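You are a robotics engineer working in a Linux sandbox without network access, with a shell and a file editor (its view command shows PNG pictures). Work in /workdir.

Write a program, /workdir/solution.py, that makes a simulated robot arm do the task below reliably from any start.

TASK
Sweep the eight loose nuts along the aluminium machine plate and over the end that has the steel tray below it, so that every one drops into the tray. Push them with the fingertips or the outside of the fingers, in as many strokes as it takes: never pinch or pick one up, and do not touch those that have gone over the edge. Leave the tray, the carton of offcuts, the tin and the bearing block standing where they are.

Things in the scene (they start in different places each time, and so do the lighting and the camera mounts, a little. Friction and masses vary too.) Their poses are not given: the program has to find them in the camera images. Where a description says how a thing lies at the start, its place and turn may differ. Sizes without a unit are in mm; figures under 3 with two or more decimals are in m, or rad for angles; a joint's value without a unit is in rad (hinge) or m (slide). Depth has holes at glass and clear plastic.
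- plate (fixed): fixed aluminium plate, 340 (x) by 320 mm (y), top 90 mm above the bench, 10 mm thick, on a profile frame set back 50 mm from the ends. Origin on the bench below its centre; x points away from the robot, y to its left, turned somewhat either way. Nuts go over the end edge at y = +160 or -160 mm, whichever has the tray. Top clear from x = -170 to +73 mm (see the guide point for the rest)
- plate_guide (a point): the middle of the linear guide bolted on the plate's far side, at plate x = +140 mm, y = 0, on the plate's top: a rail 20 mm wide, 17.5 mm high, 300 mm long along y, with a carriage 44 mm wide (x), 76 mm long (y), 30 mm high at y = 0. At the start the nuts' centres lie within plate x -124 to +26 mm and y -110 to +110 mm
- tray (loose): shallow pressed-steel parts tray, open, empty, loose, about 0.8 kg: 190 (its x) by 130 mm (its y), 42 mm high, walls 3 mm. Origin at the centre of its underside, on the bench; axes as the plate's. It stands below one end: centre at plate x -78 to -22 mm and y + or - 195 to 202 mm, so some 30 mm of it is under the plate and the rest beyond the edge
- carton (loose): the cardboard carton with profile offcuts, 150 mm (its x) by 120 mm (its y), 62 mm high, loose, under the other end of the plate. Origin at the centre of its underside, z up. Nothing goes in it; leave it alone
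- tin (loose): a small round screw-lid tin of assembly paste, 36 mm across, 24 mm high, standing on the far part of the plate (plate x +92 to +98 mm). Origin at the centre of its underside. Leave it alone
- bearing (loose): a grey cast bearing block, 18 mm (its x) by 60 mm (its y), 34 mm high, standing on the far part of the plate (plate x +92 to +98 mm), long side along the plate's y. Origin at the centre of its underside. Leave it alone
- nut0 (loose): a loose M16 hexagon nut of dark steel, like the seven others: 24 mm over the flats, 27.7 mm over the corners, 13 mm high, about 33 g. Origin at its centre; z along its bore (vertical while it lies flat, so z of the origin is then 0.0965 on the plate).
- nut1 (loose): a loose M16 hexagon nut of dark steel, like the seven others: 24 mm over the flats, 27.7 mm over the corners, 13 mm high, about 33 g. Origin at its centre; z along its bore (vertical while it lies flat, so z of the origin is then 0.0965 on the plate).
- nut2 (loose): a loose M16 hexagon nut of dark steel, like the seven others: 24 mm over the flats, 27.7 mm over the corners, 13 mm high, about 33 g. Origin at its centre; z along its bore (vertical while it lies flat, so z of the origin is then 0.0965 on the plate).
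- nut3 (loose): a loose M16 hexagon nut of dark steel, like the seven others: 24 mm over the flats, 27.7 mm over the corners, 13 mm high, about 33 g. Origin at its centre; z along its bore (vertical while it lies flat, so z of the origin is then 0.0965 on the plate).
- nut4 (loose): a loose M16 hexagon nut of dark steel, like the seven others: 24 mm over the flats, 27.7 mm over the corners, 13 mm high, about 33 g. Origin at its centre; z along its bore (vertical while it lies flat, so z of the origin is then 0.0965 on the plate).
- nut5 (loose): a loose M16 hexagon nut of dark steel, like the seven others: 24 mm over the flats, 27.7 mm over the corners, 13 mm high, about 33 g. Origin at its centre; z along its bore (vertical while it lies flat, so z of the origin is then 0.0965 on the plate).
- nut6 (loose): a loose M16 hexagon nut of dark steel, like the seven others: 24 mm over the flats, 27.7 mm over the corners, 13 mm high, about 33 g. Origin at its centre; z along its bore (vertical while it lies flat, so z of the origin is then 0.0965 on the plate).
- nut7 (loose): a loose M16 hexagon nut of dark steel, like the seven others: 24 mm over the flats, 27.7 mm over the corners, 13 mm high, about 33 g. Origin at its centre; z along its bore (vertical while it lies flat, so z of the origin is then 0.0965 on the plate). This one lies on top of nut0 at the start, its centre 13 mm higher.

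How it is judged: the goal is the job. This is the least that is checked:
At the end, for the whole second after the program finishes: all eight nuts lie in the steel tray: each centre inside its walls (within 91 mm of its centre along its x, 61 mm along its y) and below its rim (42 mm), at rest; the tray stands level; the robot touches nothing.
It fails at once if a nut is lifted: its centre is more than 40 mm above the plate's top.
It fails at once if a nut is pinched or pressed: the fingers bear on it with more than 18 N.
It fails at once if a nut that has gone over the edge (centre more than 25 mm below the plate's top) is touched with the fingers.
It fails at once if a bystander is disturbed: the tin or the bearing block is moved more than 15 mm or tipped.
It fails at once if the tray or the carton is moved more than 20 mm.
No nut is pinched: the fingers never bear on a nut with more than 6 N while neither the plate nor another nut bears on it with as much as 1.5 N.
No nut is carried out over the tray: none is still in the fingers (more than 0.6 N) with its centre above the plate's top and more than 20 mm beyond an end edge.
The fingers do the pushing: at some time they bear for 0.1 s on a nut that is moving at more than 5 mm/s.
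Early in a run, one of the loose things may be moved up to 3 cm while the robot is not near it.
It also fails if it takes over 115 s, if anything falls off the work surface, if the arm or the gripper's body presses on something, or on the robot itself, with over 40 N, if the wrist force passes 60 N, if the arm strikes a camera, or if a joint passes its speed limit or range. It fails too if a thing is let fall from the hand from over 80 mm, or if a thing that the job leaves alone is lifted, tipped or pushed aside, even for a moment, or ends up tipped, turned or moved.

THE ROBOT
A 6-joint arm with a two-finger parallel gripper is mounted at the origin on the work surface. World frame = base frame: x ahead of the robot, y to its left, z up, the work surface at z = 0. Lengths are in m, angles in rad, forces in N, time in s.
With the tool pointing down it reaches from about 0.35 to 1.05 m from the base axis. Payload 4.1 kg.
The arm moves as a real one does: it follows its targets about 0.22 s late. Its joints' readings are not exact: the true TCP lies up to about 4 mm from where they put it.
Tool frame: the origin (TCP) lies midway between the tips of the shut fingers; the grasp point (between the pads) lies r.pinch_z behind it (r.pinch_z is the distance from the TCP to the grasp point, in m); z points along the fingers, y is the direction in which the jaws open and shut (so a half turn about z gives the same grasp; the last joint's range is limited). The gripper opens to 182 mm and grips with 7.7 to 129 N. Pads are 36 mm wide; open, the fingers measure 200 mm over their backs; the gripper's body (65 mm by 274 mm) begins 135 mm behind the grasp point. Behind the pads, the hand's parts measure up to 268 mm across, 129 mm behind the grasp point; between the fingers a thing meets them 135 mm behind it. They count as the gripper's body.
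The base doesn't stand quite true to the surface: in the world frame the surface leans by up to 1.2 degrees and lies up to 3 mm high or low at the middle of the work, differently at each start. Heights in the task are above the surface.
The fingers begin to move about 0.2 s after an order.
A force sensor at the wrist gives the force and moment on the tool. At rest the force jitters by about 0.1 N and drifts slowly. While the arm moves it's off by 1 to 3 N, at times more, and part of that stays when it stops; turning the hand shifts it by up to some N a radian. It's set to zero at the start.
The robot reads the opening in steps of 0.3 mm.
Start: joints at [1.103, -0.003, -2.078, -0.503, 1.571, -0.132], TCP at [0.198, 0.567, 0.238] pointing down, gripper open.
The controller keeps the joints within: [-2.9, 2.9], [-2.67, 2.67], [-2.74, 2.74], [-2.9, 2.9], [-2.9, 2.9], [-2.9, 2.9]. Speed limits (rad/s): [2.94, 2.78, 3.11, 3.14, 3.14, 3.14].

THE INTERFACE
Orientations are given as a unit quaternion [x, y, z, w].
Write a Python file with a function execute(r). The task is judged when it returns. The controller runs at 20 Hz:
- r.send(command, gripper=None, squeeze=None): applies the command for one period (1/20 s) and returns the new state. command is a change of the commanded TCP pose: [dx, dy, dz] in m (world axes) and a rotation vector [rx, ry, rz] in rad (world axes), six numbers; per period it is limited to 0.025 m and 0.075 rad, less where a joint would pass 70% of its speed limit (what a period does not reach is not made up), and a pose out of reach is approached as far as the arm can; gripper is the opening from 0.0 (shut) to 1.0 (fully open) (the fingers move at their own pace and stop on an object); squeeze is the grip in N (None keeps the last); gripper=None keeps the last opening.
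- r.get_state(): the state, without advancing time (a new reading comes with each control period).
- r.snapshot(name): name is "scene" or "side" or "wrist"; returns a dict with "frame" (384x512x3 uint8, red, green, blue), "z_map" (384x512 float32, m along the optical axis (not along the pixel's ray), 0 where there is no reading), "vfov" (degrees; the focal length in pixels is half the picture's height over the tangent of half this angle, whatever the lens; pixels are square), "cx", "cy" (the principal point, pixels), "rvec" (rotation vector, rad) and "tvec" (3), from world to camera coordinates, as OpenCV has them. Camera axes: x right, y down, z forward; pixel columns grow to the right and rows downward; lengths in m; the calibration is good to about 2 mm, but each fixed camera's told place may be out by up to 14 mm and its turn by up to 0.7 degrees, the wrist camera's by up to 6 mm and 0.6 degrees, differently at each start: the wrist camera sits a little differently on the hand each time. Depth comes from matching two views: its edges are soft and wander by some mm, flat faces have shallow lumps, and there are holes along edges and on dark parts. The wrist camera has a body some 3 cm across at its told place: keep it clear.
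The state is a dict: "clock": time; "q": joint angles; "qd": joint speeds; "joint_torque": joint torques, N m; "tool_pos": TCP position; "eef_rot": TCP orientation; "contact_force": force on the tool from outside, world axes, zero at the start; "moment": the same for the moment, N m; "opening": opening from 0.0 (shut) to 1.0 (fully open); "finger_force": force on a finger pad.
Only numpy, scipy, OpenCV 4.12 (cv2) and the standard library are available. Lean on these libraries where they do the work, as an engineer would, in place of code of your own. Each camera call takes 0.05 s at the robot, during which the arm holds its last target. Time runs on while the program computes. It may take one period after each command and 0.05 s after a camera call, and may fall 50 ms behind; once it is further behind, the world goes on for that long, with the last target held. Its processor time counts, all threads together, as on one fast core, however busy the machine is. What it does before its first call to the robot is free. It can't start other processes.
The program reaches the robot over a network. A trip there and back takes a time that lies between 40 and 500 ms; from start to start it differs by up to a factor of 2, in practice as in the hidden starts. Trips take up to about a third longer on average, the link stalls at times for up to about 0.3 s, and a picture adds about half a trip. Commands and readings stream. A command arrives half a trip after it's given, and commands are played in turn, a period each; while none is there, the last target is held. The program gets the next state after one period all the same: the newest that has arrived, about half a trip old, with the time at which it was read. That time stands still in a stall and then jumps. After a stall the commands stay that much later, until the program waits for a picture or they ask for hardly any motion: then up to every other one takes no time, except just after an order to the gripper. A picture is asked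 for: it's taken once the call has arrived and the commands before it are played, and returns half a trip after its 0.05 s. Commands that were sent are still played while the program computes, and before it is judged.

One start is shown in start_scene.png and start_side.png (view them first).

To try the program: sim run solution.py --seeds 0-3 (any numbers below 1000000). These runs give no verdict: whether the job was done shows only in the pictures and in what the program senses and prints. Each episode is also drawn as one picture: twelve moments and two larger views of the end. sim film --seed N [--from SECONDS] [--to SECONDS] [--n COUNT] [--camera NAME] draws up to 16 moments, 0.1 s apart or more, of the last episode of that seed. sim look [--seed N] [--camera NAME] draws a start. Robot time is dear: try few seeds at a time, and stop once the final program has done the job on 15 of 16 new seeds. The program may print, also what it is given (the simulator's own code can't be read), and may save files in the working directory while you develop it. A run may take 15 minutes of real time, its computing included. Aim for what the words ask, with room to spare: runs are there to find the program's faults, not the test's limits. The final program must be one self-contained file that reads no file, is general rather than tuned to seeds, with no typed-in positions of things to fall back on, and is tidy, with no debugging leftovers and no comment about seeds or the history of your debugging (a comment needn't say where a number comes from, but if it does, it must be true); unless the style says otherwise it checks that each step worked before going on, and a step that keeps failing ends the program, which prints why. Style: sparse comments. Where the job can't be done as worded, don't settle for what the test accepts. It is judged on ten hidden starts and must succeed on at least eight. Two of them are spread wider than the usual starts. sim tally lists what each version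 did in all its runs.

View /workdir/start_scene.png

View /workdir/start_side.png

```bash
cd /workdir; ls -la; sim --help; sim run --help; nproc; python3 -V
```

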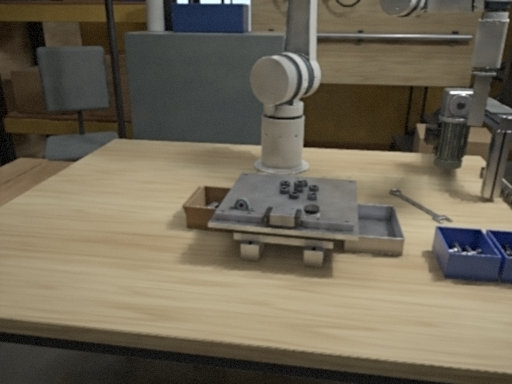

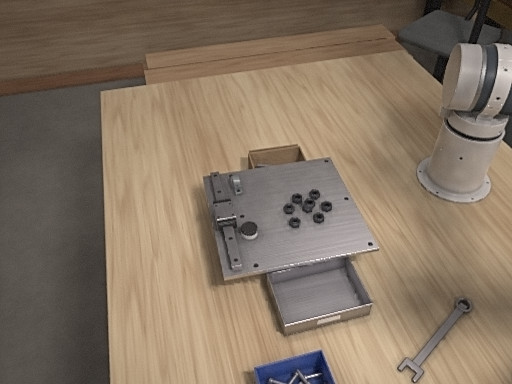

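```text
total 520
drwxr-xr-x  3 agent agent   4096 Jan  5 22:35 .
drwxr-xr-x 23 root  root    4096 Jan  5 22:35 ..
drwxr-xr-x  2 agent agent   4096 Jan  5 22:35 pics
-rw-r--r--  1 agent agent 251971 Jan  1  1970 start_scene.png
-rw-r--r--  1 agent agent 265598 Jan  1  1970 start_side.png
usage: sim [-h] {run,look,film,tally} ...

positional arguments:
  {run,look,film,tally}

options:
  -h, --help            show this help message and exit
usage: sim run [-h] [--seeds SEEDS] [--film] program

positional arguments:
  program

options:
  -h, --help     show this help message and exit
  --seeds SEEDS
  --film
4
Python 3.13.15
```

```bash
cd /workdir; ls -la . pics; sim look --help; sim film --help; sim tally; sim look --seed 1; sim look --seed 2 --camera wrist; python3 -c "import matplotlib; print(1)"
```

```text
.:
total 520
drwxr-xr-x  3 agent agent   4096 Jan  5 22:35 .
drwxr-xr-x 23 root  root    4096 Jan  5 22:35 ..
drwxr-xr-x  2 agent agent   4096 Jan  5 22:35 pics
-rw-r--r--  1 agent agent 251971 Jan  1  1970 start_scene.png
-rw-r--r--  1 agent agent 265598 Jan  1  1970 start_side.png

pics:
total 8
drwxr-xr-x 2 agent agent 4096 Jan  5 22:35 .
drwxr-xr-x 3 agent agent 4096 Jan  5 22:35 ..
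usage: sim look [-h] [--seed SEED] [--camera CAMERA]

options:
  -h, --help       show this help message and exit
  --seed SEED
  --camera CAMERA
usage: sim film [-h] [--seed SEED] [--from START] [--to STOP] [--n N]
                [--camera CAMERA]

options:
  -h, --help       show this help message and exit
  --seed SEED
  --from START
  --to STOP
  --n N
  --camera CAMERA
no runs yet
picture: /workdir/pics/look_1.png
picture: /workdir/pics/look_2.png
Traceback (most recent call last):
  File "<string>", line 1, in <module>
    import matplotlib; print(1)
    ^^^^^^^^^^^^^^^^^
ModuleNotFoundError: No module named 'matplotlib'
```

View /workdir/pics/look_1.png

View /workdir/pics/look_2.png

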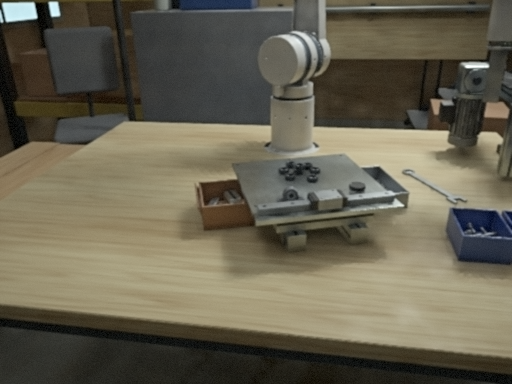

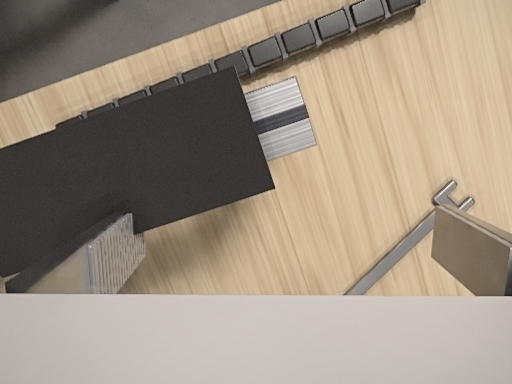

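```bash
cd /workdir; mkdir -p d; cat > probe.py <<'E'
import numpy as np, pickle, time
from scipy.spatial.transform import Rotation as R
def execute(r):
    s=r.get_state(); print(s, r.pinch_z, R.from_quat(s['eef_rot']).as_matrix())
    out={'s':s}
    for n in ('scene','side','wrist'):
        out[n]=c=r.snapshot(n)
        M=R.from_rotvec(np.ravel(c['rvec'])).as_matrix()
        print(n,-M.T@np.ravel(c['tvec']),M,c['vfov'],c['cx'],c['cy'],r.get_state()['clock'])
    pickle.dump(out,open('/workdir/d/p0.pkl','wb'))
E
sim run probe.py --seeds 0; ls d pics
```

```text
seed 0: ran (2.22 s)
  peaks (forces smoothed over 0.04 s; joint_speed as a share of its limit): {'wrist_N': 0.03, 'joint_speed': 0.0}
  printed:
    {'clock': 0.0, 'q': array([ 1.10349591, -0.00295221, -2.07834305, -0.5031619 ,  1.5708005 ,
           -0.1315147 ]), 'qd': array([ 1.20787845e-03, -3.18736243e-04, -2.52794435e-03, -9.84025063e-04,
           -1.61277926e-03, -2.05787479e-05]), 'joint_torque': array([-6.21244543e-02, -2.89276907e+01,  3.71101674e+01, -6.45726692e+00,
           -4.23294262e-03,  4.67908983e-03]), 'tool_pos': array([0.19747562, 0.56607701, 0.23776743]), 'eef_rot': array([ 8.15325219e-01,  5.79002827e-01, -6.34340081e-04,  3.32728930e-04]), 'contact_force': array([0., 0., 0.]), 'moment': array([-4.48906884e-05, -6.31626328e-04,  3.82077335e-04]), 'finger_force': 0.0, 'opening': 0.999209486166008} 0.0115 [[ 3.29510648e-01  9.44151636e-01 -6.49084949e-04]
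     [ 9.44150792e-01 -3.29511231e-01 -1.27713398e-03]
     [-1.41968891e-03 -1.92004825e-04 -9.99998974e-01]]
    scene [1.54688182 0.11270927 0.52706414] [[-0.15296938  0.98792733  0.02449429]
     [ 0.38544138  0.08246756 -0.91903974]
     [-0.90996446 -0.13114382 -0.39340309]] 45.933798372668974 254.2469118400538 191.62246913149906 0.2
    side [0.78049267 0.77997609 0.88263802] [[-0.96516715  0.2615303   0.00736735]
     [ 0.17488723  0.66584623 -0.72530218]
     [-0.19459402 -0.69874938 -0.68839122]] 45.86945673778434 260.67229156228603 191.827980026515 0.5167
    wrist [0.2045866  0.63900404 0.48089901] [[ 9.43995208e-01 -3.29959067e-01 -2.47739507e-04]
     [-3.23086774e-01 -9.24485866e-01  2.02338380e-01]
     [-6.69924148e-02 -1.90926420e-01 -9.79315638e-01]] 50.96430067892989 257.68670984027267 188.89685466582887 0.8417
1 run
d:
p0.pkl

pics:
look_1.png
look_2.png
```

```bash
cd /workdir; cat > viz.py <<'E'
import numpy as np, cv2, pickle
from scipy.spatial.transform import Rotation as R
def cloud(c):
    z=c['z_map'];f=192/np.tan(np.radians(c['vfov'])/2);v,u=np.indices(z.shape)
    P=np.dstack([(u-c['cx'])/f*z,(v-c['cy'])/f*z,z]);M=R.from_rotvec(np.ravel(c['rvec'])).as_matrix()
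    return (P-np.ravel(c['tvec']))@M, z>0
def hcol(h,lo,hi): return cv2.applyColorMap(np.uint8(np.clip((h-lo)/(hi-lo),0,1)*255),cv2.COLORMAP_TURBO)
def pair(c,lo=-.01,hi=.14):
    P,ok=cloud(c);h=hcol(P[...,2],lo,hi);h[~ok]=0
    return np.hstack([c['frame'][...,::-1],h])
E
python3 -c "
from viz import *
o=pickle.load(open('d/p0.pkl','rb'))
cv2.imwrite('pics/a.png',np.vstack([pair(o[n]) for n in ('scene','side')]+[pair(o['wrist'],0,.3)]))
for n in ('scene','wrist'):
  P,ok=cloud(o[n]);P=P[ok]
  print(n)
  for x in np.arange(0,1.1,.1):
    print('%.1f'%x,[ (round(float(q[:,2].max()),2) if len(q:=P[(abs(P[:,0]-x)<.05)&(abs(P[:,1]-y)<.05)&(P[:,2]<.6)]) else None) for y in np.arange(.1,.9,.1)])
"
```

View /workdir/pics/a.png

```text
scene
0.0 [0.46, 0.03, 0.03, 0.03, 0.31, 0.42, 0.29, 0.02]
0.1 [0.35, 0.04, 0.53, 0.53, 0.46, 0.46, 0.29, None]
0.2 [0.07, 0.04, 0.53, 0.53, 0.54, 0.54, 0.15, None]
0.3 [0.1, 0.1, 0.06, 0.04, 0.52, 0.42, 0.03, None]
0.4 [0.12, 0.12, 0.08, 0.04, 0.04, 0.04, None, None]
0.5 [0.13, 0.12, 0.08, 0.08, 0.08, 0.08, None, None]
0.6 [0.13, 0.13, 0.08, 0.08, 0.08, 0.08, None, None]
0.7 [0.14, 0.13, 0.02, 0.08, 0.08, None, None, None]
0.8 [0.02, 0.02, 0.03, 0.03, 0.03, None, None, None]
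0.9 [0.02, 0.02, 0.02, 0.02, 0.02, None, None, None]
1.0 [None, 0.01, 0.01, 0.02, None, None, None, None]
wrist
0.0 [None, None, None, 0.01, 0.1, 0.28, 0.22, -0.04]
0.1 [None, None, None, 0.05, 0.22, 0.42, 0.27, -0.04]
0.2 [None, None, None, 0.08, 0.3, 0.43, 0.27, -0.04]
0.3 [None, None, 0.01, 0.17, 0.35, 0.38, 0.05, -0.05]
0.4 [None, None, 0.03, 0.05, 0.16, 0.01, 0.04, None]
0.5 [None, None, None, 0.01, 0.01, 0.01, 0.01, None]
0.6 [None, None, None, None, None, None, None, None]
0.7 [None, None, None, None, None, None, None, None]
0.8 [None, None, None, None, None, None, None, None]
0.9 [None, None, None, None, None, None, None, None]
1.0 [None, None, None, None, None, None, None, None]
```

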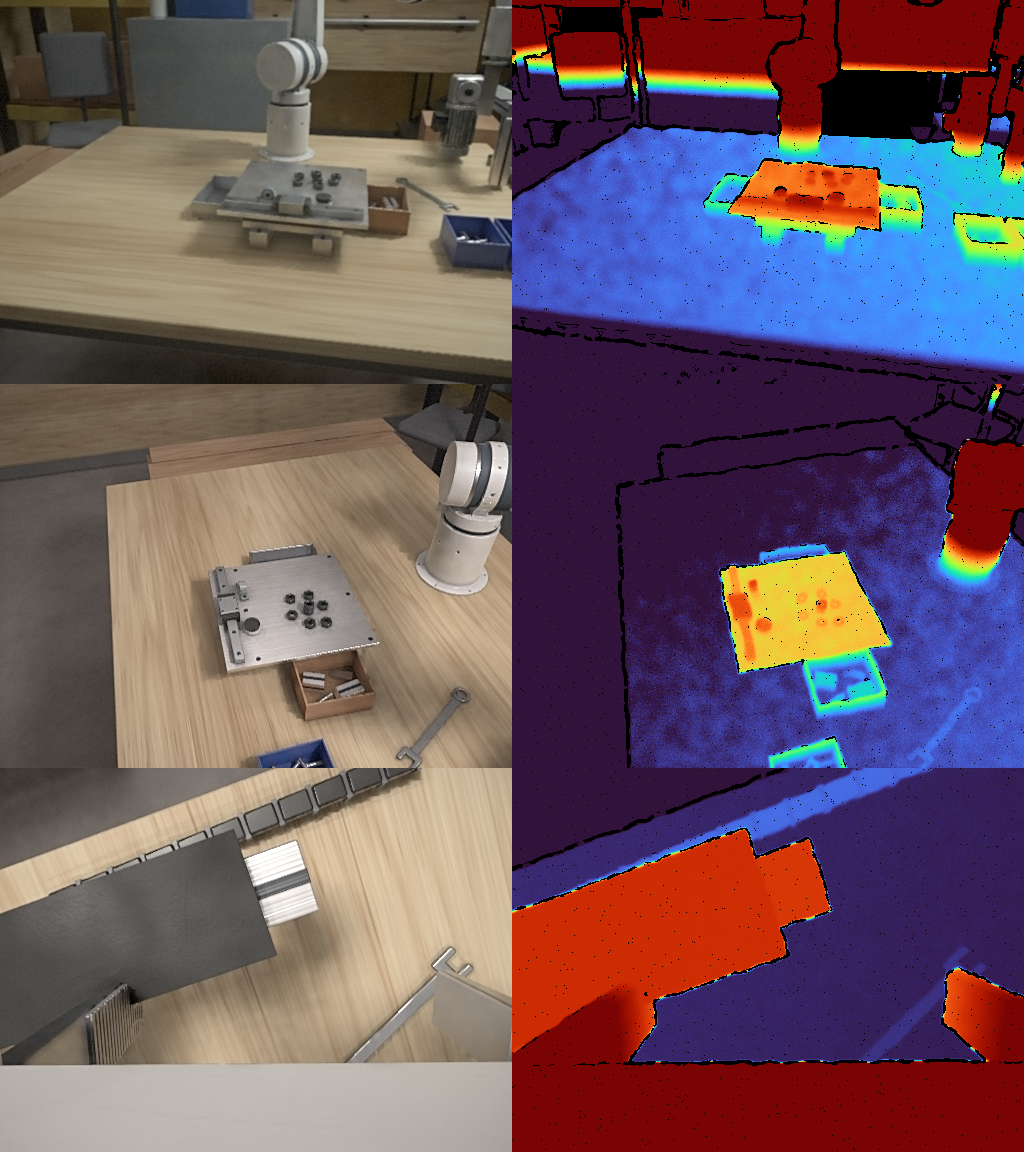

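```bash
cd /workdir; cat > probe.py <<'E'
import numpy as np, pickle, time
from scipy.spatial.transform import Rotation as R
def down(y): return R.from_euler('z',y)*R.from_euler('x',np.pi)
def execute(r):
    s=r.get_state(); C={'p':s['tool_pos'].copy(),'R':R.from_quat(s['eef_rot'])}
    log=[];out={}
    def go(p,Rt,T,g=None,w=10):
        n=int(T*20);dp=np.array(p)-C['p'];dr=(Rt*C['R'].inv()).as_rotvec()
        u=np.linspace(0,1,n+1);u=np.diff(3*u**2-2*u**3)
        for k in u: log.append(r.send(np.r_[dp*k,dr*k],gripper=g))
        for k in range(w): log.append(r.send(np.zeros(6)))
        C['p']=np.array(p);C['R']=Rt
        s=log[-1];print(s['clock'],s['tool_pos']-p,(R.from_quat(s['eef_rot'])*Rt.inv()).as_rotvec(),s['q'].round(2),s['opening'],s['contact_force'])
    def snap(k,ns=('scene','side','wrist')):
        out[k]={n:r.snapshot(n) for n in ns};out[k]['s']=r.get_state()
    go(C['p']+[.03,-.03,.12],C['R'],1,w=0)
    go([.5,0,.33],down(0),2.5,w=16);snap('a')
    go([.5,0,.22],down(0),1,g=.3,w=16);snap('b')
    go([.5,0,.16],down(0),1,g=0,w=16);snap('c')
    go([.5,0,.16],down(1.57),2,g=.1,w=16);snap('d')
    out['log']=log
    pickle.dump(out,open('/workdir/d/p1.pkl','wb'))
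E
sim run probe.py --seeds 0; python3 -c "
from viz import *
o=pickle.load(open('d/p1.pkl','rb'))
cv2.imwrite('pics/a.png',np.vstack([np.hstack([pair(o[k]['wrist'],.0,.14),o[k]['scene']['frame'][...,::-1],o[k]['side']['frame'][...,::-1]]) for k in 'abcd']))"
```

View /workdir/pics/a.png

```text
seed 0: ran (15.47 s)
  peaks (forces smoothed over 0.04 s; joint_speed as a share of its limit): {'wrist_N': 1.8, 'joint_speed': 0.37}
  printed:
    0.9333 [-0.01107362  0.01190948 -0.03907614] [ 0.00282594 -0.00151512  0.00205307] [ 1.06 -0.11 -1.97 -0.3   1.57 -0.18] 0.999209486166008 [-0.1771612  -0.42256664 -1.07939929]
    4.2 [-0.00013148  0.00080079  0.00068969] [-0.00017727 -0.00120786  0.00078164] [-0.16 -0.33 -2.11 -0.21  1.57 -0.16] 0.999209486166008 [ 6.37548622 -6.43235144  0.1115218 ]
    6.8917 [0.00047046 0.0003783  0.00126921] [-3.51561249e-04 -2.27396772e-03  1.40319017e-06] [-0.16 -0.22 -2.32 -0.52  1.57 -0.16] 0.3003952569169961 [ 6.32172776 -6.47796648  0.28535818]
    9.55 [0.00032995 0.00039957 0.00098238] [-2.87953440e-04 -1.87036748e-03 -7.20251592e-06] [-0.16 -0.11 -2.4  -0.72  1.57 -0.16] 0.00316205533596838 [ 6.35492365 -6.57393077  0.05366109]
    13.2083 [ 0.00021704 -0.00047918  0.00072966] [-0.00021899 -0.00142946 -0.00157769] [-0.16 -0.11 -2.4  -0.72  1.57 -1.73] 0.09960474308300396 [-2.47462126  0.11297908  0.12261742]
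seed 0 drawn, picture: /workdir/pics/film_2_0.png
1 run
```

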